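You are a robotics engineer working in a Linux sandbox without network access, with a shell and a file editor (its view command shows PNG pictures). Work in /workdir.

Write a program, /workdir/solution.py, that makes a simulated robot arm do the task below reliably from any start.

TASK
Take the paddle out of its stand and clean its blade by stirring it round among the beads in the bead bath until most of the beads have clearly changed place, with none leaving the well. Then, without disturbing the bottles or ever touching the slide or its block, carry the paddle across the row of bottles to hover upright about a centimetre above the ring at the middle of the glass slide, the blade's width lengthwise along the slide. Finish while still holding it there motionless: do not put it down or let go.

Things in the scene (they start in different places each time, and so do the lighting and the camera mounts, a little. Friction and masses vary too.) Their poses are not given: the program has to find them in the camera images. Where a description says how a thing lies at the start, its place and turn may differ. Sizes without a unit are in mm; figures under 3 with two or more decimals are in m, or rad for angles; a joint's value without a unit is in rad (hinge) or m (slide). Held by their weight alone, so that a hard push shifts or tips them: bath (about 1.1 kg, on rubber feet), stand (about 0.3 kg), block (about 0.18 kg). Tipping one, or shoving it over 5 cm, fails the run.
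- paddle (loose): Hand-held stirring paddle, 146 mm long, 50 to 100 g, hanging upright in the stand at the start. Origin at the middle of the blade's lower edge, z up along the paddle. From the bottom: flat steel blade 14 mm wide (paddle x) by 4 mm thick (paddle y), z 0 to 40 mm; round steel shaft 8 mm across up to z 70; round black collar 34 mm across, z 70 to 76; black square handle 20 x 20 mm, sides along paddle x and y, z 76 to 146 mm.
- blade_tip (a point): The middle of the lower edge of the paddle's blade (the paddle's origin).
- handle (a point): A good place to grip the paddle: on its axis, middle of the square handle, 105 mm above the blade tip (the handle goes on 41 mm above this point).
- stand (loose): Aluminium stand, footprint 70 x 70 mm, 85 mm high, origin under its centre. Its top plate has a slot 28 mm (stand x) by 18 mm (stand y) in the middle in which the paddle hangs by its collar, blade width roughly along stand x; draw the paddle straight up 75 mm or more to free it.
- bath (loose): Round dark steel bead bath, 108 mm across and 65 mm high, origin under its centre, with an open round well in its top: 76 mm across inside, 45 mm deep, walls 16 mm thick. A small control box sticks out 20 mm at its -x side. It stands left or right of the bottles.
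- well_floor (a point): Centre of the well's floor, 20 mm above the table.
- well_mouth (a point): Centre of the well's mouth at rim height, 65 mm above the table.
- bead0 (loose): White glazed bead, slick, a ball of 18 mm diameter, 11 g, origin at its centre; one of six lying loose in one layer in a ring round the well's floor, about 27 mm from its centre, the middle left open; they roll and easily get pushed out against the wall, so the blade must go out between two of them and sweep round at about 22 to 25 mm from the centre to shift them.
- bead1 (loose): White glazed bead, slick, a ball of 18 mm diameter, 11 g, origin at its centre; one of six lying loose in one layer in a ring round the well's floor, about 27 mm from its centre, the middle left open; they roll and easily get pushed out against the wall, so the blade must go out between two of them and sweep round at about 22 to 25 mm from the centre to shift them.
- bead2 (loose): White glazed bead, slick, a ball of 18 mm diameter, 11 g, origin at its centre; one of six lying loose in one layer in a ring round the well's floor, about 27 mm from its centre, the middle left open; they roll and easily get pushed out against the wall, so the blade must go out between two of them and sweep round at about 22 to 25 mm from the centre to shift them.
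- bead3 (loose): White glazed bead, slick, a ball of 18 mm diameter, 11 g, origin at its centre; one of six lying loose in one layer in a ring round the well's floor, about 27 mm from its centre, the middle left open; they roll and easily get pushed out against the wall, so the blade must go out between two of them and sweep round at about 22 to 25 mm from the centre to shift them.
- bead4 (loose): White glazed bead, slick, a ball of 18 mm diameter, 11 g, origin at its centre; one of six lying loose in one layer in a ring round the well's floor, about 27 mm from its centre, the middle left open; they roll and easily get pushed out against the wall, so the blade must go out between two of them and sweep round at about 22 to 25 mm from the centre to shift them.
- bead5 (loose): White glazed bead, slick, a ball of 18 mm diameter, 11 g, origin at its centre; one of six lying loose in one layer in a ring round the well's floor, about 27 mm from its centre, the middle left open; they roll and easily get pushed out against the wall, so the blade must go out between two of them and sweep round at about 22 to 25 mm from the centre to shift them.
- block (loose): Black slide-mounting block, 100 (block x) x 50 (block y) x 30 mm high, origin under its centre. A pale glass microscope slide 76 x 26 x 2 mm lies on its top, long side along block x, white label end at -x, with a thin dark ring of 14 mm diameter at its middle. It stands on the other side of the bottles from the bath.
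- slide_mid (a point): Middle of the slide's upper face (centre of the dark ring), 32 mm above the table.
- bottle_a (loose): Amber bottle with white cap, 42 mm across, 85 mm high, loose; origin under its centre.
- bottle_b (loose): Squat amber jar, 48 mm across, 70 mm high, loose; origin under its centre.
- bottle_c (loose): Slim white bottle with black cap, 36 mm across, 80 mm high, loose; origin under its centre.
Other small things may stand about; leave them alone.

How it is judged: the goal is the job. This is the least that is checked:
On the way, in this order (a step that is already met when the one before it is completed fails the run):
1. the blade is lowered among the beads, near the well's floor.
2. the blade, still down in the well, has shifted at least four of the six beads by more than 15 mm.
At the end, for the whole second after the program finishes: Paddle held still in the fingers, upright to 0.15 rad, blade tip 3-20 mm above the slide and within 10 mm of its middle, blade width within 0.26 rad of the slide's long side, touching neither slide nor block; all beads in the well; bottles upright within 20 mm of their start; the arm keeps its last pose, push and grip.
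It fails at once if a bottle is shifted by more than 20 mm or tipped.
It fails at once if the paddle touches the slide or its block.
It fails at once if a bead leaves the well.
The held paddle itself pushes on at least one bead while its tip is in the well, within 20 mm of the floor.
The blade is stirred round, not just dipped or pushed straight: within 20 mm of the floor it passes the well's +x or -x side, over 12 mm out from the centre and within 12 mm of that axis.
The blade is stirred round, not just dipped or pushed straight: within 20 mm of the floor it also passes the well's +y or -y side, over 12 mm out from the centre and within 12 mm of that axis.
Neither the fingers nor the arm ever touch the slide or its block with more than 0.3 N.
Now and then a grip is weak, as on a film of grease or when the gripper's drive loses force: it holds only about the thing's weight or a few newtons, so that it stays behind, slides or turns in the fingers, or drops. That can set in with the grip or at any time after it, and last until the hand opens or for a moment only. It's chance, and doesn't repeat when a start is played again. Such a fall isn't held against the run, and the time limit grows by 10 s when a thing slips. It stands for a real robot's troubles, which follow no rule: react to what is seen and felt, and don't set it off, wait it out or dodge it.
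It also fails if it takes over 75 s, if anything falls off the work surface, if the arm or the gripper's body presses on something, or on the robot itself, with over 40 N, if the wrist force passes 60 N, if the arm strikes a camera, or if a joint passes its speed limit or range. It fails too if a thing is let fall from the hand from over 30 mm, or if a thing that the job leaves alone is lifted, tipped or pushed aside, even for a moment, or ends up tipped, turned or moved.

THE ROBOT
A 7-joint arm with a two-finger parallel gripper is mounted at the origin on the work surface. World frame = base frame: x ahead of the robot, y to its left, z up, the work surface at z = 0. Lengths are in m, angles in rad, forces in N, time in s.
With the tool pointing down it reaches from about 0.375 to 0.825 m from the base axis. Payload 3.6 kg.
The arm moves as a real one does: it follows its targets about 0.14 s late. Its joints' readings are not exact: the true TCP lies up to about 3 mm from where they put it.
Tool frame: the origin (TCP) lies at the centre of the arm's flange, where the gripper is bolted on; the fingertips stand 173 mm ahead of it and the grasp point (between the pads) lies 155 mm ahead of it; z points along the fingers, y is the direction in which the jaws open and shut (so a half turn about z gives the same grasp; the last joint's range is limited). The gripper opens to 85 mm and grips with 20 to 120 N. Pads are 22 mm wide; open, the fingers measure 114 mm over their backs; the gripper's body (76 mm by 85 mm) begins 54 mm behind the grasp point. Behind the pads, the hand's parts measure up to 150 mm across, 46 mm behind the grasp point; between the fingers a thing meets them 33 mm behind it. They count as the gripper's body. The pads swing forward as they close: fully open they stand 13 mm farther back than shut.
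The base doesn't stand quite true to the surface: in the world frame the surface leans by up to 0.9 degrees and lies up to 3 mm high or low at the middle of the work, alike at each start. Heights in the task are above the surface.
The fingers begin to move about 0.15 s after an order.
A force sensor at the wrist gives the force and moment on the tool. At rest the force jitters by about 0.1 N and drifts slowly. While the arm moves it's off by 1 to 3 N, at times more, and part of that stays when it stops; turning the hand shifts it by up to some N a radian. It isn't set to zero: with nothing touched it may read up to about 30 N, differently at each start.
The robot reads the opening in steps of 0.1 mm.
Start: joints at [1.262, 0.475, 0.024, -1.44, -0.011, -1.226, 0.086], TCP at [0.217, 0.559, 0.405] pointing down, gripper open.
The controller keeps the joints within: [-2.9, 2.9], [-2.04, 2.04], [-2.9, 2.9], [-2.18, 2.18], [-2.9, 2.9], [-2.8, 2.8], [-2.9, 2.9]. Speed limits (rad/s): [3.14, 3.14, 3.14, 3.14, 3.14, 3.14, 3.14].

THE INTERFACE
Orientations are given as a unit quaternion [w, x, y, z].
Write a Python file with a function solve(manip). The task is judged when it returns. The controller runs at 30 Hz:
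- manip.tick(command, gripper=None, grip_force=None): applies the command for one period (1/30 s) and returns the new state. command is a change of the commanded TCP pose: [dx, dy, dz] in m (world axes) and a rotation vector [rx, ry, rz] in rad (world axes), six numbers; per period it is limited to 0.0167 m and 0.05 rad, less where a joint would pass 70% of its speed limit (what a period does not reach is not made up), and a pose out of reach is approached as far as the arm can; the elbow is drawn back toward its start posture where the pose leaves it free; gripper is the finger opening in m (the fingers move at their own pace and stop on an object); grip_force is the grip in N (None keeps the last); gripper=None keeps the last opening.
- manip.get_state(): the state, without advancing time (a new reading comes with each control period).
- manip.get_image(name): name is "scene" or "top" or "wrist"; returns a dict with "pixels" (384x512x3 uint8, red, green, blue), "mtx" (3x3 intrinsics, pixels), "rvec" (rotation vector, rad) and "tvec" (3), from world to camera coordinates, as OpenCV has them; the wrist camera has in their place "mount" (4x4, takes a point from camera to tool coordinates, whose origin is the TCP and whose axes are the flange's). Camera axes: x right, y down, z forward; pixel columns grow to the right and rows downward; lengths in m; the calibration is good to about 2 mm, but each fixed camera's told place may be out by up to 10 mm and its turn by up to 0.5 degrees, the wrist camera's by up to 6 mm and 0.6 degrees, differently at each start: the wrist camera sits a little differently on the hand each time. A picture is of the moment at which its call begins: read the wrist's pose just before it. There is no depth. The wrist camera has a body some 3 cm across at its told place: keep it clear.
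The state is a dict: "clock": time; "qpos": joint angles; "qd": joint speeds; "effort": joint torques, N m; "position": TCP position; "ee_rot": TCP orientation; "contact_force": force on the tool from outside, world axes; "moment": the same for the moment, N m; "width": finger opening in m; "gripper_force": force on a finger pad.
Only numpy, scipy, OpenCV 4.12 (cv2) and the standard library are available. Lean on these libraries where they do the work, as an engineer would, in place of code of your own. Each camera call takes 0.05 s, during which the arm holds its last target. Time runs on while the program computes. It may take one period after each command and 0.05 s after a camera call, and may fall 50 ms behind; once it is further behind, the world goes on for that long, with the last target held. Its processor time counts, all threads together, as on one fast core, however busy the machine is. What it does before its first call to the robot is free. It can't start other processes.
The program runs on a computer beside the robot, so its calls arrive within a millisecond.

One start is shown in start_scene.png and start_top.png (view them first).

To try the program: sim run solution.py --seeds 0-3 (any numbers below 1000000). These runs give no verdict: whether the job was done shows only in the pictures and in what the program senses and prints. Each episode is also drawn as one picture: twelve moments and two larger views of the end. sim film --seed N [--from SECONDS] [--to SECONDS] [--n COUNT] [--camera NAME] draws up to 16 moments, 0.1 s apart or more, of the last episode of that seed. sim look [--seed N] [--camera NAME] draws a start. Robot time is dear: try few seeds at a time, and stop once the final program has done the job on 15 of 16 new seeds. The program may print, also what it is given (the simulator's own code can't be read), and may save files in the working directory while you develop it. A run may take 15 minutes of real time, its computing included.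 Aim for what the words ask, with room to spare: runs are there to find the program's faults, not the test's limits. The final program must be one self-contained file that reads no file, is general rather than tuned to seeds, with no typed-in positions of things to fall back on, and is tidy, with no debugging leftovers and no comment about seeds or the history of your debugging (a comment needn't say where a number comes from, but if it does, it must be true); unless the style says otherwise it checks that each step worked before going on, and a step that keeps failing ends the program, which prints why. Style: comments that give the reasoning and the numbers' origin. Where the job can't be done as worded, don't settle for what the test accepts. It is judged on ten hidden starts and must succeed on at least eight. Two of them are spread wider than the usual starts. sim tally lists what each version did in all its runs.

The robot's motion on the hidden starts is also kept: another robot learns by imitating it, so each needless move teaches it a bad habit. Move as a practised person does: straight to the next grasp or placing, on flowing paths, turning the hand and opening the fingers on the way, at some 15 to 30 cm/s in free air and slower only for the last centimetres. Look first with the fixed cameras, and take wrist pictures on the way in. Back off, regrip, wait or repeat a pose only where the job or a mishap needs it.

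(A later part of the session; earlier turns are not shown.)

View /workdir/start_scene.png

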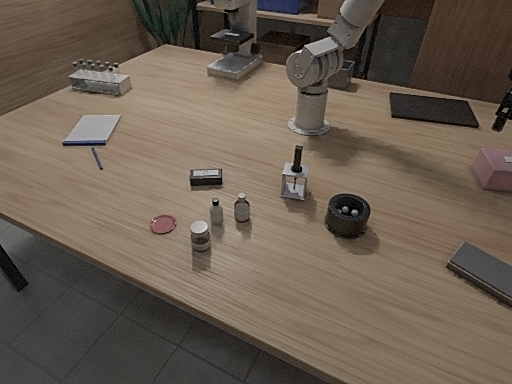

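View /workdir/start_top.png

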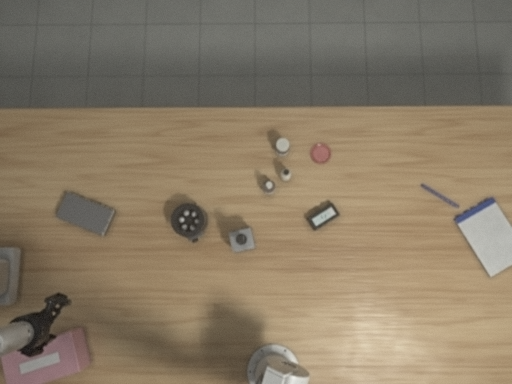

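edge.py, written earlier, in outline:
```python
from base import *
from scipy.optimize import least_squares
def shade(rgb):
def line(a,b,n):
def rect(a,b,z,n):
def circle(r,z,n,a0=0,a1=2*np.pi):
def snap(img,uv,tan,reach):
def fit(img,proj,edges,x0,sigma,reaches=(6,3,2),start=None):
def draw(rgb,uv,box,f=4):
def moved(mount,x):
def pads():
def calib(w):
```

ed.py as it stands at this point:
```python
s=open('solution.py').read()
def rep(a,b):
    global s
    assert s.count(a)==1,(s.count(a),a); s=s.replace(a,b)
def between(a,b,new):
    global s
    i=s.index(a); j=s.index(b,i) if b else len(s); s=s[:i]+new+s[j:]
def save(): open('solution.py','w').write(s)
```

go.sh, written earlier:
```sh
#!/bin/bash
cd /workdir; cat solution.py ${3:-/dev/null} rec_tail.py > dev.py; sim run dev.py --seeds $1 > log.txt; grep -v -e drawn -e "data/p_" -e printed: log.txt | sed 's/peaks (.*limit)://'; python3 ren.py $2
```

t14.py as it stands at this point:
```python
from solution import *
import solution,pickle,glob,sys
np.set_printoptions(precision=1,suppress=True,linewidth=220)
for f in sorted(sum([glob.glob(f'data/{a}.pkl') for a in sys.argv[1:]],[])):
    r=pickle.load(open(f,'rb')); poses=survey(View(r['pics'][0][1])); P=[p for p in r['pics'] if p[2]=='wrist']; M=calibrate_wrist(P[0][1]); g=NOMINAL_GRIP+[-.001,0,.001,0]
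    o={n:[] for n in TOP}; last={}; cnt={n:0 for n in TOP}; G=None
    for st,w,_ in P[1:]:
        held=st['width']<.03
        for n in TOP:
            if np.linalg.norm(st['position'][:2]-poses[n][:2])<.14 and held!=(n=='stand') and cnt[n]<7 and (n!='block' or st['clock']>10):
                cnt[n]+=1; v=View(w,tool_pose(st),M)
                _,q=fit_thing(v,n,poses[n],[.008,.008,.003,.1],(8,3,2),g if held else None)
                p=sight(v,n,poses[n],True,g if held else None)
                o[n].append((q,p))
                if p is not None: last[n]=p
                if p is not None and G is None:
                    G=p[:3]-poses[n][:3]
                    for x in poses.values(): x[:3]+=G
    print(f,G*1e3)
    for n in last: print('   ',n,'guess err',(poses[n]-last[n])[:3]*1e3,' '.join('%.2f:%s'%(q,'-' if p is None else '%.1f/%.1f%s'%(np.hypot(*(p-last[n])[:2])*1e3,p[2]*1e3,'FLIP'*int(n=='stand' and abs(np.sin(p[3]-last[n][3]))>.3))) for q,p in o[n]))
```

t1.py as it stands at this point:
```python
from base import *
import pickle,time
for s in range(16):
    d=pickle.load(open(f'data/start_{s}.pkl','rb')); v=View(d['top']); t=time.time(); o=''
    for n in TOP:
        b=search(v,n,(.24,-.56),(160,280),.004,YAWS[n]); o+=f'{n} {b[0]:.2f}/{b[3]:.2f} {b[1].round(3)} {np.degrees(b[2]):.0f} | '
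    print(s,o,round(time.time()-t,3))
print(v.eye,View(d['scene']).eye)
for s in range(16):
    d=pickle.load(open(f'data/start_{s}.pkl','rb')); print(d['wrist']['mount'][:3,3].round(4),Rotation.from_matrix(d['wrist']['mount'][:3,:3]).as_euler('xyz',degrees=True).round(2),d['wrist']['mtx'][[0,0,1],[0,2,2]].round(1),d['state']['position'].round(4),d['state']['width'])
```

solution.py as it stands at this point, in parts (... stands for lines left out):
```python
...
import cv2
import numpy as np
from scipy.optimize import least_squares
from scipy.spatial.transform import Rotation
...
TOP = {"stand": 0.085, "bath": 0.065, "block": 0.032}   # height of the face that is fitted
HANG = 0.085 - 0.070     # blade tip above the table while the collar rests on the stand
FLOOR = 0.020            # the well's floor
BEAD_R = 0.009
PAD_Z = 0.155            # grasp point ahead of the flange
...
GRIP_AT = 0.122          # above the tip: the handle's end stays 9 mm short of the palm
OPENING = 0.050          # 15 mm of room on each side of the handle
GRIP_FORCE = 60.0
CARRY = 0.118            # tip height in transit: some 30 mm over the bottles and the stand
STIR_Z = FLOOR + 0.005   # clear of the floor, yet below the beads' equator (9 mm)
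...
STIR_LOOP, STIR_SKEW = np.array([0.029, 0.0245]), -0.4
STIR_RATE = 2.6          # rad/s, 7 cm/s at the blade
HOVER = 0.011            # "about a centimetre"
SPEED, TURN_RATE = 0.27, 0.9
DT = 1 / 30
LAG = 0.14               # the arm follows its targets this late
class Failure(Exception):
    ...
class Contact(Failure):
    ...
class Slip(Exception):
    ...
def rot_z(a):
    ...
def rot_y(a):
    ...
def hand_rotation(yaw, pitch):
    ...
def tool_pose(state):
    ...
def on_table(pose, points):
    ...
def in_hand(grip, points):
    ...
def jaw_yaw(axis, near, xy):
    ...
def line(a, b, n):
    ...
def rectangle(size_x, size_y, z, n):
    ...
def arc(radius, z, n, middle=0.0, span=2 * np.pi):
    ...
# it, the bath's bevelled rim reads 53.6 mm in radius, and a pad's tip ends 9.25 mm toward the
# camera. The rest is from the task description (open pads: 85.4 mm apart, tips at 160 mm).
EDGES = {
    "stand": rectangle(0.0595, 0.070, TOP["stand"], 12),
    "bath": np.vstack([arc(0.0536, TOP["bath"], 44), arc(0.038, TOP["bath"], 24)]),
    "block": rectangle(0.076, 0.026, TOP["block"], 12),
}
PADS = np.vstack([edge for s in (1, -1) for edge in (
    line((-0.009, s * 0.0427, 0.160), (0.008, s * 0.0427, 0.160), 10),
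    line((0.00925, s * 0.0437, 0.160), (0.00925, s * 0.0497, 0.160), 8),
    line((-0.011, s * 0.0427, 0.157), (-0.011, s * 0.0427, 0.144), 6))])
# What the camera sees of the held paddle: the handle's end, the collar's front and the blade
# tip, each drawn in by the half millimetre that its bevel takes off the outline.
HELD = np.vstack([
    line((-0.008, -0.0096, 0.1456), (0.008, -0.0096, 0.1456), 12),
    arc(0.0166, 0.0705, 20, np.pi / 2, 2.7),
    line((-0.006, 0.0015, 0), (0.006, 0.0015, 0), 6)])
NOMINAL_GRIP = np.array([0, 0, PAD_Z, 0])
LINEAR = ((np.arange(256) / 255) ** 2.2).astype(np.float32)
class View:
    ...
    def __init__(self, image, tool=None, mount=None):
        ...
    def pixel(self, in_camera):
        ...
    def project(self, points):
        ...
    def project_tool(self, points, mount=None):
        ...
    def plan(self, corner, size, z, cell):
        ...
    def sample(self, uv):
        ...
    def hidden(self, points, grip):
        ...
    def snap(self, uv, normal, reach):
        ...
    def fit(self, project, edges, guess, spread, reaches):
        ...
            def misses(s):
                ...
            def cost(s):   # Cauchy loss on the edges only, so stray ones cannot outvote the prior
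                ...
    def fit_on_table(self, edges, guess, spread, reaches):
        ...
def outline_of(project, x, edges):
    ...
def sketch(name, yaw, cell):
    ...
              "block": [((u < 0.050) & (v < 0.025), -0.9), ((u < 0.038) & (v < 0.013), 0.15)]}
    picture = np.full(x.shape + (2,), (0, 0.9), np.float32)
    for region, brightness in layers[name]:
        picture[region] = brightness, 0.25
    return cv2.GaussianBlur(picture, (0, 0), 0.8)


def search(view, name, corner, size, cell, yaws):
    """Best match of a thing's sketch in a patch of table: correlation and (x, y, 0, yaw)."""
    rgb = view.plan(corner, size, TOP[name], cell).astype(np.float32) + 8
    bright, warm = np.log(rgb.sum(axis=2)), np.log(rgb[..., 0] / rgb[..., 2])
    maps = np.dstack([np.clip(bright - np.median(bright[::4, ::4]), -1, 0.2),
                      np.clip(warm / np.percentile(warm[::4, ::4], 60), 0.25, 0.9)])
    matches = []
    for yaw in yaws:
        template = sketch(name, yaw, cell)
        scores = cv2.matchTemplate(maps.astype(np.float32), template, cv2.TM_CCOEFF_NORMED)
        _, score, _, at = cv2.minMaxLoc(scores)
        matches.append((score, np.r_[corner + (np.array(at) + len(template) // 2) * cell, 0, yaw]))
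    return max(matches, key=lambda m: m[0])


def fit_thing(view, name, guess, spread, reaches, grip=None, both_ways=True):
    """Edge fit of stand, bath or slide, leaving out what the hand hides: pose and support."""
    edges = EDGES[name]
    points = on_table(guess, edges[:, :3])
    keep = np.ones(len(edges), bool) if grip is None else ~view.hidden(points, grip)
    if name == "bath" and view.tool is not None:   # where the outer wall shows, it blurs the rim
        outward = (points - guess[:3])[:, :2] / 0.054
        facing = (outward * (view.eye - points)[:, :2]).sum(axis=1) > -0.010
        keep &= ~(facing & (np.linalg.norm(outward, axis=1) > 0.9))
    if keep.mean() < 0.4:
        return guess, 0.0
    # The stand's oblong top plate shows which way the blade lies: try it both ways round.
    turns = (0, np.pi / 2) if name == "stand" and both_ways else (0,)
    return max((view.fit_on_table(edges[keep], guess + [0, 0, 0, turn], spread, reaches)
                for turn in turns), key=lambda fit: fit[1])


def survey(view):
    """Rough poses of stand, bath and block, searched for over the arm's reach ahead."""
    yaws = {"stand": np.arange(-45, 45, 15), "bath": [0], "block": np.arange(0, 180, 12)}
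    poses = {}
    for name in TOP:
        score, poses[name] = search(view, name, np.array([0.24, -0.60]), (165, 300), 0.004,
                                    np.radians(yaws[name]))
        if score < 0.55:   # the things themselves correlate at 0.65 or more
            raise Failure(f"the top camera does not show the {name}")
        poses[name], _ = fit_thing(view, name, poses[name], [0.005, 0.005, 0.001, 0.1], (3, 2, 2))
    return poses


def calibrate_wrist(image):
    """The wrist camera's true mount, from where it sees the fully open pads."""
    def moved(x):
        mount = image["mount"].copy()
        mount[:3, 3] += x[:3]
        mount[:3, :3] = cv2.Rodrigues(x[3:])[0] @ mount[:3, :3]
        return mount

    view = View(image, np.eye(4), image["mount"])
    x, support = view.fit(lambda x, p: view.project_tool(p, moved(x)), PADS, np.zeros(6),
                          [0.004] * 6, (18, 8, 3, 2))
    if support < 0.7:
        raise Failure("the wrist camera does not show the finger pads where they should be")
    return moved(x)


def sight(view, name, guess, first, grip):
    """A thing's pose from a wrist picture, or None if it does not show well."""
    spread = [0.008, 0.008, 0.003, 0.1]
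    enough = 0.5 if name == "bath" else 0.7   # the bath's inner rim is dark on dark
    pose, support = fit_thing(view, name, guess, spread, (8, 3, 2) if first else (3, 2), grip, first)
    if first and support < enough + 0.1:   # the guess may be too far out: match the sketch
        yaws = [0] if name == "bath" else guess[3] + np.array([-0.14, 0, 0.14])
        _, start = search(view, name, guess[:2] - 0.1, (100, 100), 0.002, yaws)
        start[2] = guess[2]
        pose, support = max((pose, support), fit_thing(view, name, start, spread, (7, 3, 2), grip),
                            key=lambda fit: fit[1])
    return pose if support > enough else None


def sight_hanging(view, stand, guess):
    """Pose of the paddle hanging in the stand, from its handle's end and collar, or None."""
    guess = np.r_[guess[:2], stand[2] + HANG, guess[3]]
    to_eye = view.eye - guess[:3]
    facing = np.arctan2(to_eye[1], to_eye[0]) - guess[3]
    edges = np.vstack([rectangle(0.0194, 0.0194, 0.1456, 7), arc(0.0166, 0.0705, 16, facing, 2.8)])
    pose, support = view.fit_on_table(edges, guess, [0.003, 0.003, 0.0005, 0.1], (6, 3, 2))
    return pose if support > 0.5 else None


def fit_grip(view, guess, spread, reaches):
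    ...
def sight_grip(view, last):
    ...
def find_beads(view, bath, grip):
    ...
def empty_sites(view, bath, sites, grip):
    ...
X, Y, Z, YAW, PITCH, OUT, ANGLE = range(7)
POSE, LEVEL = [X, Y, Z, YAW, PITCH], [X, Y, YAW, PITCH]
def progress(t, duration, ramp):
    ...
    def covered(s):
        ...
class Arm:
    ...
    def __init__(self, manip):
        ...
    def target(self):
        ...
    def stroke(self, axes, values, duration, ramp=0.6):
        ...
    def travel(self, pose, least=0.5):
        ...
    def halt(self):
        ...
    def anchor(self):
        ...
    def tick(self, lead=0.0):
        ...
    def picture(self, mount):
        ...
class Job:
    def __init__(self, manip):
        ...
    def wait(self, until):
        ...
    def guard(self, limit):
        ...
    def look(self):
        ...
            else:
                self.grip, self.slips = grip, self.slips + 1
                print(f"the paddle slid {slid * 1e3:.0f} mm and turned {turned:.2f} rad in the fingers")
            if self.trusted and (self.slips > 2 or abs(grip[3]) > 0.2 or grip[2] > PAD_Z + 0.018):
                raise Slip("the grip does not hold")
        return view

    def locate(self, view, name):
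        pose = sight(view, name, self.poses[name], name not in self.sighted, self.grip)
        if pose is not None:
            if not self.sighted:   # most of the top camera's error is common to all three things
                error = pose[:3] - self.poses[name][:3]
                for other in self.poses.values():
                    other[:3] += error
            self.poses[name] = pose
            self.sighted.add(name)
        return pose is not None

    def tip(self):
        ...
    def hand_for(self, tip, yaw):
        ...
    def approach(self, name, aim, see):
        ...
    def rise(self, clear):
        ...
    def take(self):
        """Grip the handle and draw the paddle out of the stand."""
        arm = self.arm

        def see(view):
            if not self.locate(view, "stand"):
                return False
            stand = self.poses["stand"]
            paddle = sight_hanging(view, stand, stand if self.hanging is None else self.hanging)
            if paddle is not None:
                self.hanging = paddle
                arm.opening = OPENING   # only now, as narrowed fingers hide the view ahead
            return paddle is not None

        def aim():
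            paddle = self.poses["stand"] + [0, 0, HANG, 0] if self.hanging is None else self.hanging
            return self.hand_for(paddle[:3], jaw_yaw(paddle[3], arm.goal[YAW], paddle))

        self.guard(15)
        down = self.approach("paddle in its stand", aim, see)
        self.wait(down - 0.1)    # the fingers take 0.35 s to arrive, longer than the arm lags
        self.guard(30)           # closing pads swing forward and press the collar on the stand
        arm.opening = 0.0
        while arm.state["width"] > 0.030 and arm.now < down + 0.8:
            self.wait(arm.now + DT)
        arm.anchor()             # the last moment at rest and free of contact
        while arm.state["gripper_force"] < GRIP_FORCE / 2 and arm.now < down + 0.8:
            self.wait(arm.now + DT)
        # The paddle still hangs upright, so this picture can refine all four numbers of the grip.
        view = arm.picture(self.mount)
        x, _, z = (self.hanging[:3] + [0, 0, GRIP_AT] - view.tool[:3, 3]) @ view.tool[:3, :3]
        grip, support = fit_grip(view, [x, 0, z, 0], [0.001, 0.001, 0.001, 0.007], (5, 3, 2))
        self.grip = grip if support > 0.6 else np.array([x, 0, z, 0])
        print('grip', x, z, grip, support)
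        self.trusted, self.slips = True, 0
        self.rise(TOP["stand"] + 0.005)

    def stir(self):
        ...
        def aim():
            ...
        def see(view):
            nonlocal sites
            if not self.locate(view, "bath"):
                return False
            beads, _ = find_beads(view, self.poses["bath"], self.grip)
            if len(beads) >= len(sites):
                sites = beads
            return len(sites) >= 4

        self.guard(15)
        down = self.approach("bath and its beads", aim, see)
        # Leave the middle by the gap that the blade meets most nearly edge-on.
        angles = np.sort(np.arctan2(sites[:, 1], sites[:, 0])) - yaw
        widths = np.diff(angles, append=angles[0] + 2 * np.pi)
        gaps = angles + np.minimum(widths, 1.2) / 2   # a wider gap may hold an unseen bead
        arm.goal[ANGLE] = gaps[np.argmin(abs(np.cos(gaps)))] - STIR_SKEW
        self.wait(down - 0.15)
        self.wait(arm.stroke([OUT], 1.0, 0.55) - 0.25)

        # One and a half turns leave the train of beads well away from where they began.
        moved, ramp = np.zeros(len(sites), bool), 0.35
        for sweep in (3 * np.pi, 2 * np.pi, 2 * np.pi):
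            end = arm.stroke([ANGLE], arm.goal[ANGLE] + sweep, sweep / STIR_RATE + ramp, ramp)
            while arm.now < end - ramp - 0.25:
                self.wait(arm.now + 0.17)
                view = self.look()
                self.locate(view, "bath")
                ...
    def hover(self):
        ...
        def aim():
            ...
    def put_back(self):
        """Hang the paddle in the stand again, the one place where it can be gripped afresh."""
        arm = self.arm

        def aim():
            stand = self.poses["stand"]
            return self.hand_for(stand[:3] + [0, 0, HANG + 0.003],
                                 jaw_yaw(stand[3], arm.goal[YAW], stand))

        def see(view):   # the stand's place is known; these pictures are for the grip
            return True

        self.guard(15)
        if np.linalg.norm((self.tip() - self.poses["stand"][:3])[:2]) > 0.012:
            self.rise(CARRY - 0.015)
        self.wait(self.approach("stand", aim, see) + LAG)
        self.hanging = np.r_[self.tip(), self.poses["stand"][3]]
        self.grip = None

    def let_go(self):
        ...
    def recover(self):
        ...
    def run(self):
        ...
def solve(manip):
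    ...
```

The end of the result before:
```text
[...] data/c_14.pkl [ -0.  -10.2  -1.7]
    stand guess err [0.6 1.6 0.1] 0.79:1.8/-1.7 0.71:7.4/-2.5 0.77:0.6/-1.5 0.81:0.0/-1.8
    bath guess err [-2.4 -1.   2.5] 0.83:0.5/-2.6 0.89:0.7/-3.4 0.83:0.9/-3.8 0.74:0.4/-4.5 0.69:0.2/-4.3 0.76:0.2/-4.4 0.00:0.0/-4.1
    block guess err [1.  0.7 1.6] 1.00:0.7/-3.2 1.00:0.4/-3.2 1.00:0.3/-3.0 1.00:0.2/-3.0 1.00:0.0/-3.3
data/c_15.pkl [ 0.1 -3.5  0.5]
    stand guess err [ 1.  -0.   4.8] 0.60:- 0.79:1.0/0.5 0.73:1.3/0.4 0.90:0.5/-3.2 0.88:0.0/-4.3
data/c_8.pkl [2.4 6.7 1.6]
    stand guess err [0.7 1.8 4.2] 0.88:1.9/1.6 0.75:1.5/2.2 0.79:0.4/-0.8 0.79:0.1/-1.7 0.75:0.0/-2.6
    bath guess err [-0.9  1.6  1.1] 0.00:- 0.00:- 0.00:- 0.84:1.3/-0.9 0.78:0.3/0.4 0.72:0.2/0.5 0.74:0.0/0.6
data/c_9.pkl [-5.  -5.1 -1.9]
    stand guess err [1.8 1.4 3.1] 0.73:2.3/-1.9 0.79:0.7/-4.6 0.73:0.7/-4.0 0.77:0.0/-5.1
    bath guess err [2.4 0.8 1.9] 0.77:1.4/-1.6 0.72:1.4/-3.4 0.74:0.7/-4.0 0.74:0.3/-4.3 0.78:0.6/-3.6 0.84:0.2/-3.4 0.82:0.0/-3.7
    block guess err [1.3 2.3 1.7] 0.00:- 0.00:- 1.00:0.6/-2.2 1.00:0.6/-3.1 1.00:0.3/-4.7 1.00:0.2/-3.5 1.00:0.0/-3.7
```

```bash
cd /workdir; cat > t15.py <<'E'
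from solution import *
import pickle,sys
from edge import draw
rows=[]
for f,n,idx in (('c_15','bath',(-8,-6,-4)),('c_11','stand',(2,3,5))):
    r=pickle.load(open(f'data/{f}.pkl','rb')); tv=View(r['pics'][0][1]); poses=survey(tv); P=[p for p in r['pics'] if p[2]=='wrist']; M=calibrate_wrist(P[0][1]); row=[]
    for v in [tv]+[View(P[i][1],tool_pose(P[i][0]),M) for i in idx]:
        p,q=fit_thing(v,n,poses[n],[.008,.008,.003,.1],(8,3,2),NOMINAL_GRIP if n=='bath' and v is not tv else None) if v is not tv else (poses[n],0)
        uv=v.project(on_table(p,EDGES[n][:,:3])); c=uv.mean(0).astype(int); h=30 if v is tv else 80; c=np.maximum(c,h); print(f,p,q)
        row.append(draw(v.rgb,uv,(c[0]-h,c[1]-h,c[0]+h,c[1]+h),240/h))
    rows.append(np.hstack(row))
cv2.imwrite('v.png',np.vstack(rows))
E
python3 t15.py
```

View /workdir/v.png

```text
c_15 [ 5.97920276e-01 -1.36519157e-01 -4.52011037e-05  2.12784387e-07] 0
c_15 [ 6.00460047e-01 -1.39253769e-01 -2.50651283e-05  1.44126684e-05] 0.27586206896551724
c_15 [ 5.98056031e-01 -1.40086004e-01 -4.89612867e-04  1.80239039e-02] 0.2558139534883721
c_15 [ 0.59880371 -0.13995557 -0.00122065 -0.00170809] 0.24390243902439024
c_11 [ 4.19308367e-01 -5.68474502e-03 -1.12894455e-05 -4.70996090e-01] 0
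c_11 [ 0.41820476 -0.00154672 -0.00107243 -0.48871944] 0.4583333333333333
c_11 [ 4.29354635e-01 -2.33350220e-03  2.21814999e-04  1.05933590e+00] 0.5625
c_11 [ 0.42431822 -0.00538823 -0.00183607 -0.47842472] 0.5
```

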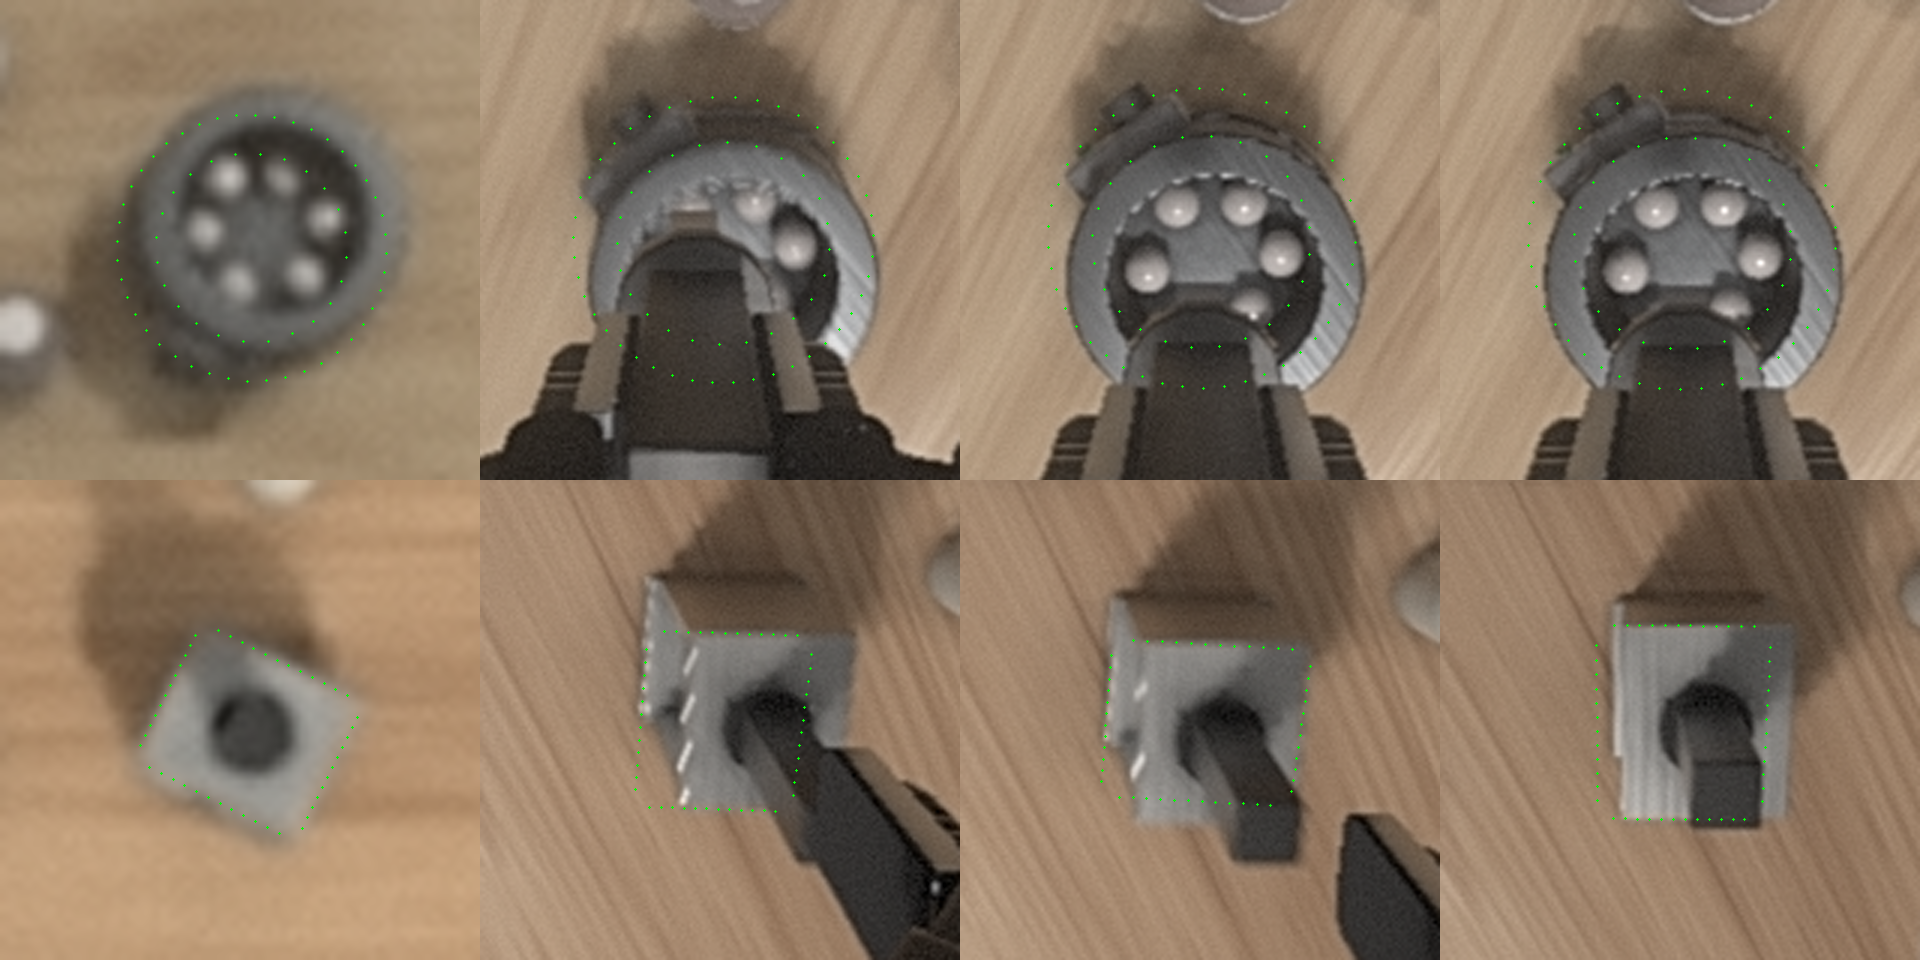

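```bash
cd /workdir; python3 - <<'E'
from ed import *
between("def fit_thing","def survey",'''def slide_edges(view, name, edges, guess, yaws, cell):
    """The pose within 28 mm of `guess` that puts most model points on an edge along them.

    Shadows mislead a sketch by a centimetre, too far for a local fit, so every shift is tried.
    """
    n, m = round(0.085 / cell), round(0.028 / cell)
    plan = view.plan(guess[:2] - n * cell, (2 * n + 1,) * 2, guess[2] + TOP[name], cell)
    maps = cv2.GaussianBlur(tones(plan) * np.float32([1, 2]), (0, 0), 0.8)
    slope_y, slope_x = np.gradient(maps, axis=(0, 1))
    best, pose = -1, guess
    for yaw in yaws:
        cells = np.rint(edges[:, :3] @ rot_z(yaw).T / cell).astype(int) + n
        votes = 0
        for (i, j, _), (tx, ty, _) in zip(cells, np.float32(edges[:, 3:] @ rot_z(yaw).T)):
            window = np.s_[j - m:j + m + 1, i - m:i + m + 1]
            across = abs(slope_x[window] * ty - slope_y[window] * tx)
            votes = votes + np.tanh((across[..., 0] + across[..., 1]) / 0.15)
        _, score, _, at = cv2.minMaxLoc(votes)
        if score > best:
            best, pose = score, np.r_[guess[:2] + (np.array(at) - m) * cell, guess[2], yaw]
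    return pose


def fit_thing(view, name, guess, rough, grip=None):
    """Edge fit of stand, bath or slide, leaving out what the hand hides: pose and support."""
    edges, wrist = EDGES[name], view.tool is not None
    points = on_table(guess, edges[:, :3])
    keep = np.ones(len(edges), bool) if grip is None else ~view.hidden(points, grip)
    if name == "bath" and wrist:   # where the outer wall shows, it blurs the rim
        outward = (points - guess[:3])[:, :2] / 0.054
        facing = (outward * (view.eye - points)[:, :2]).sum(axis=1) > -0.010
        keep &= ~(facing & (np.linalg.norm(outward, axis=1) > 0.9))
    if keep.mean() < 0.4:
        return guess, 0.0
    if rough:
        turns = [0] if name == "bath" else [-0.1, -0.05, 0, 0.05, 0.1][wrist:5 - wrist]
        guess = slide_edges(view, name, edges[keep], guess, guess[3] + np.array(turns),
                            0.001 if wrist else 0.002)
    spread = [0.005, 0.005, 0.003 if wrist else 0.0005, 0.1]
    return view.fit_on_table(edges[keep], guess, spread, (3, 2, 2) if wrist else (2, 1.5))


def fit_stand(view, guess, margin):
    """The stand's oblong plate shows which way the blade lies, so try it turned across too."""
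    pose, support = fit_thing(view, "stand", guess, True)
    across, across_support = fit_thing(view, "stand", guess + [0, 0, 0, np.pi / 2], True)
    return (across, across_support) if across_support > support + margin else (pose, support)


''')
rep("""        poses[name], _ = fit_thing(view, name, poses[name], [0.005, 0.005, 0.001, 0.1], (3, 2, 2))
""","""        poses[name], _ = (fit_stand(view, poses[name], 0.0) if name == "stand"
                          else fit_thing(view, name, poses[name], True))
""")
between("def sight(view","def sight_hanging",'''def sight(view, name, guess, first, grip):
    """A thing's pose from a wrist picture, or None if it does not show well."""
    if first and name == "stand":   # it takes clear evidence to overrule the top camera
        pose, support = fit_stand(view, guess, 0.15)
    else:
        pose, support = fit_thing(view, name, guess, first, grip)
    return pose if support > (0.5 if name == "bath" else 0.7) else None   # its well is dark on dark


''')
between("def search(","def slide_edges",'''def tones(rgb):
    """Log brightness and warmth (log red over blue, which shadows hardly change)."""
    rgb = rgb.astype(np.float32) + 8
    return np.dstack([np.log(rgb @ np.ones(3, np.float32)), np.log(rgb[..., 0] / rgb[..., 2])])


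def search(view, name, yaws):
    """The pose at which a thing's sketch best matches the table within the arm's reach ahead."""
    corner, cell = np.array([0.24, -0.60]), 0.004
    maps = tones(view.plan(corner, (165, 300), TOP[name], cell))
    wood = np.median(maps[::4, ::4], axis=(0, 1))
    maps = np.dstack([np.clip(maps[..., 0] - wood[0], -1, 0.2),
                      np.clip(maps[..., 1] / wood[1], 0.25, 0.9)])
    matches = []
    for yaw in yaws:
        template = sketch(name, yaw, cell)
        _, score, _, at = cv2.minMaxLoc(cv2.matchTemplate(maps, template, cv2.TM_CCOEFF_NORMED))
        matches.append((score, np.r_[corner + (np.array(at) + len(template) // 2) * cell, 0, yaw]))
    score, pose = max(matches, key=lambda match: match[0])
    if score < 0.5:
        raise Failure(f"the top camera does not show the {name}")
    return pose


''')
between("def survey","def calibrate_wrist",'''def survey(view):
    """Poses of stand, bath and block, as good as the top camera's calibration."""
    stand = search(view, "stand", np.radians(np.arange(-45, 45, 11.25)))
    block = search(view, "block", np.radians(np.arange(0, 180, 12)))
    return {"stand": fit_stand(view, stand, 0.0)[0],
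            "bath": fit_thing(view, "bath", search(view, "bath", [0]), True)[0],
            "block": fit_thing(view, "block", block, True)[0]}


''')
save()
s=open('t14.py').read().replace("_,q=fit_thing(v,n,poses[n],[.008,.008,.003,.1],(8,3,2),g if held else None)","_,q=fit_thing(v,n,poses[n],True,g if held else None)")
open('t14.py','w').write(s)
E
python3 t14.py 'b_*' 'c_*'; cat > t16.py <<'E'
from solution import *
import pickle,time
for s in range(16):
    v=View(pickle.load(open(f'data/start_{s}.pkl','rb'))['top']); t=time.time(); p=survey(v); t=time.time()-t
    print(s,np.degrees(p['stand'][3]).round(),[round(fit_thing(v,'stand',p['stand']+[0,0,0,a],True)[1],2) for a in (0,np.pi/2)],round(t,3))
E
python3 t16.py
```

```text
data/b_0.pkl [ 4.8  0.5 -3.4]
    stand guess err [0.1 1.  1.5] 0.90:1.0/-3.4 0.90:0.3/-4.4 0.90:0.2/-4.9 0.90:0.0/-4.9
    bath guess err [5.6 1.2 1.2] 0.00:- 0.00:- 0.00:- 0.83:0.5/-2.9 0.80:0.4/-3.2 0.68:0.2/-4.0 0.69:0.0/-4.6
    block guess err [8.3 2.  0.4] 1.00:0.8/-3.3 1.00:0.5/-4.1 0.96:0.3/-4.1 0.98:0.1/-3.8 1.00:0.0/-3.8
data/b_1.pkl [  8.8 -12.5  -3. ]
    stand guess err [0.7 0.6 1.8] 0.38:- 0.62:- 0.83:0.9/-3.0 0.92:0.3/-4.7 0.88:0.2/-4.6 0.88:0.0/-4.8
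    bath guess err [ 0.8 -1.8  1. ] 0.66:1.6/-3.1 0.78:0.7/-2.5 0.81:0.1/-2.9 0.69:0.2/-3.6 0.00:- 0.00:- 0.61:0.0/-3.9
    block guess err [3.5 1.9 1.3] 1.00:0.4/-3.9 1.00:0.2/-3.8 1.00:0.1/-4.4 1.00:0.0/-4.4 1.00:0.0/-4.3
data/b_2.pkl [-6.1 -1.9 -1.5]
    stand guess err [0.1 0.5 0.9] 0.79:0.5/-1.5 0.83:0.6/-0.6 0.81:0.7/-2.1 0.75:0.4/-2.8 0.79:0.1/-2.8 0.79:0.3/-2.1 0.75:0.0/-2.4
    bath guess err [-1.2  0.6  2.2] 0.34:- 0.42:- 0.00:- 0.00:- 0.00:- 0.79:0.5/-3.8 0.83:0.0/-3.7
    block guess err [-0.7  1.5  2.4] 1.00:1.1/-3.5 1.00:1.0/-3.5 1.00:0.5/-4.0 1.00:0.3/-4.1 1.00:0.2/-3.3 1.00:0.0/-3.9
data/b_3.pkl [ 0.4  7.4 -0.8]
    stand guess err [-0.4  2.2  3.4] 0.79:2.2/-0.8 0.85:1.7/-0.9 0.88:0.8/-1.9 0.88:0.6/-2.1 0.88:0.5/-2.6 0.75:0.1/-4.2 0.79:0.0/-4.1
    bath guess err [-0.5  2.3  2.3] 0.61:2.2/-3.7 0.74:1.7/-3.3 0.80:1.0/-2.7 0.74:0.6/-3.4 0.67:0.3/-3.9 0.62:0.0/-3.1 0.00:-
    block guess err [ 0.9 -0.1  2.9] 1.00:0.9/-3.0 1.00:0.3/-3.9 1.00:0.4/-3.7 1.00:0.6/-3.8 1.00:0.6/-3.9 1.00:0.4/-3.7 1.00:0.0/-3.7
data/b_4.pkl [ 6.6 -3.  -1.1]
    stand guess err [0.4 1.3 1.4] 0.54:- 0.85:1.4/-1.1 0.75:0.3/-1.0 0.88:0.1/-1.6 0.92:0.1/-2.5 0.90:0.2/-2.4 0.94:0.0/-2.5
    bath guess err [-0.9  4.4  2.1] 0.00:- 0.00:- 0.00:- 0.90:0.5/-2.0 0.86:0.2/-2.2 0.90:0.2/-2.4 0.79:0.0/-3.2
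    block guess err [ 0.7 -0.5  2.1] 1.00:1.9/-2.4 1.00:1.9/-2.6 1.00:1.9/-2.4 1.00:1.2/-3.5 1.00:0.2/-3.1 1.00:0.1/-3.2 1.00:0.0/-3.2
data/b_5.pkl [10.7  7.9 -0.4]
    stand guess err [-0.1  2.1  3.3] 0.79:2.1/-0.4 0.88:1.3/-0.5 0.83:0.3/-2.0 0.83:0.4/-1.0 0.81:0.4/-2.1 0.85:0.1/-3.9 0.83:0.0/-3.8
    bath guess err [10.2  7.5  3.4] 0.73:0.8/-2.9 0.78:0.2/-3.3 0.87:0.4/-2.9 0.75:0.3/-3.9 0.78:0.3/-3.9 0.76:0.3/-3.7 0.82:0.0/-3.9
    block guess err [ 8.1 11.1  3.1] 1.00:1.1/-2.8 1.00:0.5/-2.8 1.00:0.2/-3.4 1.00:0.2/-3.4 0.98:0.0/-3.5 0.98:0.0/-3.6
data/b_6.pkl [ 3.4  1.2 -0.9]
    stand guess err [-0.   1.2  2.2] 0.58:- 0.85:1.2/-0.9 0.85:0.4/-2.2 0.88:0.2/-2.5 0.88:0.0/-3.1
    bath guess err [4.4 0.3 3.1] 0.00:- 0.00:- 0.00:- 0.82:0.2/-2.9 0.71:0.2/-2.8 0.70:0.0/-3.9 0.00:-
    block guess err [-0.9 -0.4  2.6] 1.00:1.2/-3.6 1.00:0.4/-3.1 1.00:0.1/-3.1 1.00:0.1/-3.5 1.00:0.1/-3.5 1.00:0.0/-3.5
data/b_7.pkl [ 2.1  1.8 -0.5]
    stand guess err [1.1 1.4 3.5] 0.75:1.8/-0.5 0.88:1.0/-3.3 0.88:0.4/-3.2 0.90:0.3/-3.5 0.88:0.0/-4.0
    bath guess err [-0.9 -0.6  1.7] 0.69:2.3/-4.4 0.70:1.5/-3.6 0.71:0.7/-2.4 0.57:0.3/-2.5 0.59:0.0/-2.2 0.00:- 0.00:-
    block guess err [2.1 2.2 0.7] 1.00:0.4/-0.8 1.00:1.2/-2.0 1.00:1.6/-2.7 1.00:1.5/-2.8 1.00:1.3/-2.5 1.00:0.0/-1.2
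data/c_10.pkl [ 5.9 -3.5 -3.3]
    stand guess err [0.2 1.1 2. ] 0.60:- 0.77:1.2/-3.3 0.92:0.4/-5.0 0.90:0.3/-4.8 0.90:0.2/-4.9 0.88:0.0/-5.2
    bath guess err [ 0.6  2.2 -0.2] 0.00:- 0.00:- 0.91:0.9/-2.3 0.90:0.5/-2.1 0.88:0.4/-2.3 0.72:0.3/-3.0 0.56:0.0/-3.1
    block guess err [1.7 0.2 1.1] 1.00:1.7/-5.3 1.00:0.7/-4.6 1.00:0.5/-4.7 1.00:0.3/-4.2 1.00:0.2/-4.4 1.00:0.0/-4.4
data/c_11.pkl [13.8 -3.   0.3]
    stand guess err [ 2.  -1.   0.5] 0.58:- 0.77:2.2/0.3 0.65:- 0.79:3.3/-1.5 0.54:- 0.67:- 0.75:0.0/-0.2
    bath guess err [ 3.4 -0.1  1.7] 0.00:- 0.00:- 0.00:- 0.70:1.1/-1.1 0.89:1.4/-2.5 0.64:1.4/-2.2 0.67:0.0/-1.4
    block guess err [ 1.3 -2.6  4.1] 0.98:2.1/-1.3 0.94:3.1/-0.3 1.00:1.6/-3.2 1.00:0.6/-3.7 1.00:0.3/-3.7 1.00:0.0/-3.8
data/c_12.pkl [-0.4 -5.9  1.4]
    stand guess err [-1.7  3.1  4.3] 0.92:3.6/1.4 0.90:2.2/0.7 0.90:0.3/-1.8 0.90:0.1/-2.5 0.88:0.0/-2.9
    bath guess err [-0.9  0.3  1.1] 0.77:2.8/0.5 0.82:2.2/-3.1 0.72:1.6/-2.4 0.67:1.6/-2.3 0.42:- 0.64:1.1/-1.1 0.59:0.0/0.3
    block guess err [-2.7  4.5  4.2] 1.00:1.1/-2.6 1.00:0.7/-2.2 1.00:0.4/-2.1 1.00:0.2/-2.4 1.00:0.2/-2.8 1.00:0.0/-2.9 1.00:0.0/-2.8
data/c_13.pkl [-5.9 -8.3 -2.8]
    stand guess err [1.5 1.7 2. ] 0.71:2.2/-2.8 0.85:0.9/-4.9 0.88:0.4/-5.0 0.88:0.0/-4.8
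    bath guess err [2.4 3.2 1. ] 0.72:0.5/-2.4 0.73:0.5/-2.7 0.80:0.8/-3.0 0.70:0.6/-3.6 0.66:0.2/-4.1 0.63:0.1/-3.9 0.68:0.0/-3.8
    block guess err [2.9 2.2 1.1] 1.00:1.8/-2.3 1.00:1.0/-3.1 1.00:0.6/-3.7 1.00:0.2/-4.0 1.00:0.1/-4.0 1.00:0.0/-3.9
data/c_14.pkl [ -0.1 -10.3  -1.6]
    stand guess err [0.6 1.7 0.3] 0.83:1.8/-1.6 0.83:0.3/-2.3 0.81:0.6/-1.6 0.81:0.0/-1.9
    bath guess err [-2.4 -1.2  2.9] 0.83:0.8/-2.5 0.92:0.9/-3.1 0.80:1.0/-3.8 0.74:0.5/-4.5 0.71:0.3/-4.4 0.74:0.0/-4.4 0.00:-
    block guess err [1.  0.6 1.7] 1.00:0.7/-3.1 1.00:0.4/-3.2 1.00:0.3/-2.9 1.00:0.2/-3.0 1.00:0.0/-3.3
data/c_15.pkl [ 0.1 -3.7  0.4]
    stand guess err [ 1.  -0.1  4.7] 0.56:- 0.81:1.0/0.4 0.71:1.3/0.3 0.90:0.5/-3.2 0.88:0.0/-4.3
    bath guess err [ 2.2 -0.8  1.8] 0.00:- 0.00:- 0.00:- 0.93:1.2/-0.7 0.89:0.2/-1.0 0.88:0.1/-1.1 0.85:0.0/-1.4
data/c_8.pkl [11.6  7.6  1.7]
    stand guess err [0.6 1.9 4.3] 0.88:2.0/1.7 0.75:1.5/2.2 0.81:0.4/-0.8 0.79:0.1/-1.6 0.77:0.0/-2.6
    bath guess err [8.1 2.2 1.2] 0.00:- 0.00:- 0.00:- 0.85:1.4/-1.3 0.88:1.2/-2.1 0.84:1.2/-2.5 0.72:0.0/0.4
data/c_9.pkl [-4.9 -5.2 -2. ]
    stand guess err [1.8 1.6 3.4] 0.73:2.4/-2.0 0.81:0.6/-4.6 0.75:0.7/-4.2 0.83:0.0/-5.4
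    bath guess err [2.4 1.2 1.8] 0.77:1.4/-1.6 0.72:1.4/-3.5 0.74:0.7/-4.0 0.74:0.3/-4.4 0.78:0.6/-3.6 0.84:0.2/-3.4 0.83:0.0/-3.8
    block guess err [1.3 2.3 1.7] 0.00:- 0.00:- 1.00:0.7/-2.3 1.00:0.7/-3.1 1.00:0.3/-4.7 1.00:0.2/-3.6 1.00:0.0/-3.7
0 12.0 [np.float64(0.73), np.float64(0.52)] 0.131
1 -9.0 [np.float64(0.88), np.float64(0.73)] 0.13
2 -4.0 [np.float64(0.85), np.float64(0.6)] 0.13
3 -10.0 [np.float64(1.0), np.float64(0.62)] 0.13
4 -0.0 [np.float64(0.9), np.float64(0.73)] 0.129
5 34.0 [np.float64(0.73), np.float64(0.6)] 0.128
6 3.0 [np.float64(1.0), np.float64(0.73)] 0.124
7 -21.0 [np.float64(1.0), np.float64(0.52)] 0.129
8 6.0 [np.float64(0.81), np.float64(0.77)] 0.129
9 -16.0 [np.float64(0.79), np.float64(0.52)] 0.127
10 -5.0 [np.float64(0.88), np.float64(0.75)] 0.124
11 -26.0 [np.float64(0.96), np.float64(0.73)] 0.124
12 43.0 [np.float64(0.83), np.float64(0.52)] 0.125
13 -33.0 [np.float64(1.0), np.float64(0.73)] 0.124
14 48.0 [np.float64(1.0), np.float64(0.58)] 0.124
15 -12.0 [np.float64(1.0), np.float64(0.79)] 0.128
```

```bash
cd /workdir; python3 - <<'E'
from ed import *
rep("def slide_edges(view, name, edges, guess, yaws, cell):","def slide_edges(view, name, edges, guess, within, yaws, cell):")
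rep("The pose within 28 mm of `guess` that","The pose `within` that far of `guess` that")
rep("n, m = round(0.085 / cell), round(0.028 / cell)","n, m = round((within + 0.058) / cell), round(within / cell)")
rep("def fit_thing(view, name, guess, rough, grip=None):","def fit_thing(view, name, guess, within, grip=None):")
between("    if rough:","    spread = [0.005",'''    if within:
        turns = np.array([0] if name == "bath" else [-0.05, 0, 0.05])
        guess = slide_edges(view, name, edges[keep], guess, within, guess[3] + turns,
                            0.001 if wrist else 0.002)
''')
rep("def fit_stand(view, guess, margin):","def fit_stand(view, guess, within, margin):")
rep('"stand", guess, True)','"stand", guess, within)')
rep('np.pi / 2], True)','np.pi / 2], within)')
rep("fit_stand(view, stand, 0.0)","fit_stand(view, stand, 0.004, 0.0)")
rep('[0]), True)[0]','[0]), 0.020)[0]')
rep('block, True)[0]','block, 0.006)[0]')
between("def sight(view","def sight_hanging","")
between("    def locate(","        if pose is not None:\n            if not self.sighted",'''    def locate(self, view, name, within=0.012):
        """Update a thing's pose from a wrist picture; False if it does not show well."""
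        first = name not in self.sighted
        if first:   # the two cameras may disagree by 10 mm and 0.5 degrees at 1.2 m, and more
            within = 0.028
        if first and name == "stand":   # it takes clear evidence to overrule the top camera
            pose, support = fit_stand(view, self.poses[name], within, 0.15)
        else:
            pose, support = fit_thing(view, name, self.poses[name], within, self.grip)
        found = support > SUPPORT[name]
''')
rep("        if pose is not None:\n            if not self.sighted","        if found:\n            if not self.sighted")
rep("            self.sighted.add(name)\n        return pose is not None","            self.sighted.add(name)\n        return found")
rep("PADS = np.vstack",'''# Share of a model's points that must find an edge. The handle hides part of the stand's plate,
# and the bath's inner rim is dark on dark.
SUPPORT = {"stand": 0.63, "bath": 0.5, "block": 0.75}
PADS = np.vstack''')
rep("""                self.locate(view, "bath")\n""","""                self.locate(view, "bath", within=0)\n""")
rep("def sight_hanging(view, stand, guess):","def sight_hanging(view, stand):")
rep("np.r_[guess[:2], stand[2] + HANG, guess[3]]","stand + [0, 0, HANG, 0]")
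rep("0.0005, 0.1], (6, 3, 2))","0.0005, 0.1], (8, 4, 2))")
rep("""            stand = self.poses["stand"]
            paddle = sight_hanging(view, stand, stand if self.hanging is None else self.hanging)""","""            paddle = sight_hanging(view, self.poses["stand"])""")
rep("""        self.hanging = np.r_[self.tip(), self.poses["stand"][3]]\n""","")
rep("        print('grip', x, z, grip, support)\n","")
rep("return len(sites) >= 4","return len(sites) >= 3")
save()
E
python3 - <<'E'
s=open('/workdir/t16.py').read().replace('True','.004'); exec(s.replace("f'data","f'/workdir/data"))
E
./go.sh 8,11,15,20-32 d
```

```text
0 12.0 [np.float64(0.73), np.float64(0.5)] 0.133
1 -9.0 [np.float64(0.88), np.float64(0.73)] 0.122
2 -4.0 [np.float64(0.85), np.float64(0.33)] 0.128
3 -10.0 [np.float64(1.0), np.float64(0.65)] 0.122
4 -0.0 [np.float64(0.9), np.float64(0.73)] 0.119
5 34.0 [np.float64(1.0), np.float64(0.54)] 0.121
6 3.0 [np.float64(1.0), np.float64(0.73)] 0.119
7 -21.0 [np.float64(1.0), np.float64(0.52)] 0.12
8 7.0 [np.float64(0.81), np.float64(0.77)] 0.155
9 -16.0 [np.float64(0.81), np.float64(0.58)] 0.134
10 -5.0 [np.float64(0.88), np.float64(0.75)] 0.118
11 -26.0 [np.float64(0.96), np.float64(0.73)] 0.124
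12 43.0 [np.float64(0.83), np.float64(0.52)] 0.118
13 -33.0 [np.float64(1.0), np.float64(0.71)] 0.119
14 48.0 [np.float64(1.0), np.float64(0.58)] 0.121
15 -12.0 [np.float64(1.0), np.float64(0.79)] 0.121
seed 8: ran (17.22 s, 0.07 s of it while the program computed)
   {'wrist_N': 14.41, 'joint_speed': 0.44}
    5 beads seen to have left their places
    holding the blade 8.7 mm above the slide, 1.7 mm from the ring's centre
seed 11: ran (17.42 s, 0.07 s of it while the program computed)
   {'wrist_N': 9.44, 'joint_speed': 0.37}
    4 beads seen to have left their places
    holding the blade 8.5 mm above the slide, 3.0 mm from the ring's centre
seed 15: ran (16.9 s, 0.07 s of it while the program computed)
   {'wrist_N': 8.65, 'joint_speed': 0.38}
    4 beads seen to have left their places
    holding the blade 9.5 mm above the slide, 0.9 mm from the ring's centre
seed 20: ran (16.42 s, 0.07 s of it while the program computed)
   {'wrist_N': 14.27, 'joint_speed': 0.27}
    4 beads seen to have left their places
    holding the blade 10.0 mm above the slide, 0.4 mm from the ring's centre
seed 21: ran (17.74 s, 0.11 s of it while the program computed)
   {'wrist_N': 11.44, 'joint_speed': 0.42}
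    5 beads seen to have left their places
    holding the blade 10.5 mm above the slide, 1.5 mm from the ring's centre
seed 22: ran (16.97 s, 0.07 s of it while the program computed)
   {'wrist_N': 6.14, 'joint_speed': 0.43}
    4 beads seen to have left their places
    holding the blade 9.3 mm above the slide, 2.0 mm from the ring's centre
seed 23: ran (16.98 s, 0.05 s of it while the program computed)
   {'wrist_N': 5.16, 'joint_speed': 0.31}
    4 beads seen to have left their places
    holding the blade 9.8 mm above the slide, 2.5 mm from the ring's centre
seed 24: ran (17.33 s)
   {'wrist_N': 4.5, 'joint_speed': 0.41}
    4 beads seen to have left their places
    holding the blade 8.8 mm above the slide, 0.6 mm from the ring's centre
seed 25: ran (17.33 s, 0.08 s of it while the program computed)
   {'wrist_N': 13.45, 'joint_speed': 0.23}
    the paddle slid 3 mm and turned 0.01 rad in the fingers
    4 beads seen to have left their places
    holding the blade 10.9 mm above the slide, 0.9 mm from the ring's centre
seed 26: ran (17.98 s, 0.08 s of it while the program computed)
   {'wrist_N': 8.61, 'joint_speed': 0.33}
    4 beads seen to have left their places
    holding the blade 8.7 mm above the slide, 1.0 mm from the ring's centre
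seed 27: ran (16.88 s, 0.05 s of it while the program computed)
   {'wrist_N': 6.78, 'joint_speed': 0.35}
    4 beads seen to have left their places
    holding the blade 8.7 mm above the slide, 0.3 mm from the ring's centre
seed 28: ran (17.07 s, 0.08 s of it while the program computed)
   {'wrist_N': 2.35, 'joint_speed': 0.42}
    4 beads seen to have left their places
    holding the blade 10.1 mm above the slide, 1.0 mm from the ring's centre
seed 29: ran (17.07 s)
   {'wrist_N': 6.63, 'joint_speed': 0.39}
    4 beads seen to have left their places
    holding the blade 9.6 mm above the slide, 2.2 mm from the ring's centre
seed 30: ran (16.9 s, 0.07 s of it while the program computed)
   {'wrist_N': 9.03, 'joint_speed': 0.32}
    5 beads seen to have left their places
    holding the blade 11.4 mm above the slide, 1.4 mm from the ring's centre
seed 31: ran (18.32 s, 0.07 s of it while the program computed)
   {'wrist_N': 5.34, 'joint_speed': 0.39}
    4 beads seen to have left their places
    holding the blade 11.2 mm above the slide, 0.0 mm from the ring's centre
seed 32: ran (18.23 s)
   {'wrist_N': 11.5, 'joint_speed': 0.36}
    4 beads seen to have left their places
    holding the blade 12.2 mm above the slide, 1.9 mm from the ring's centre
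16 run
```

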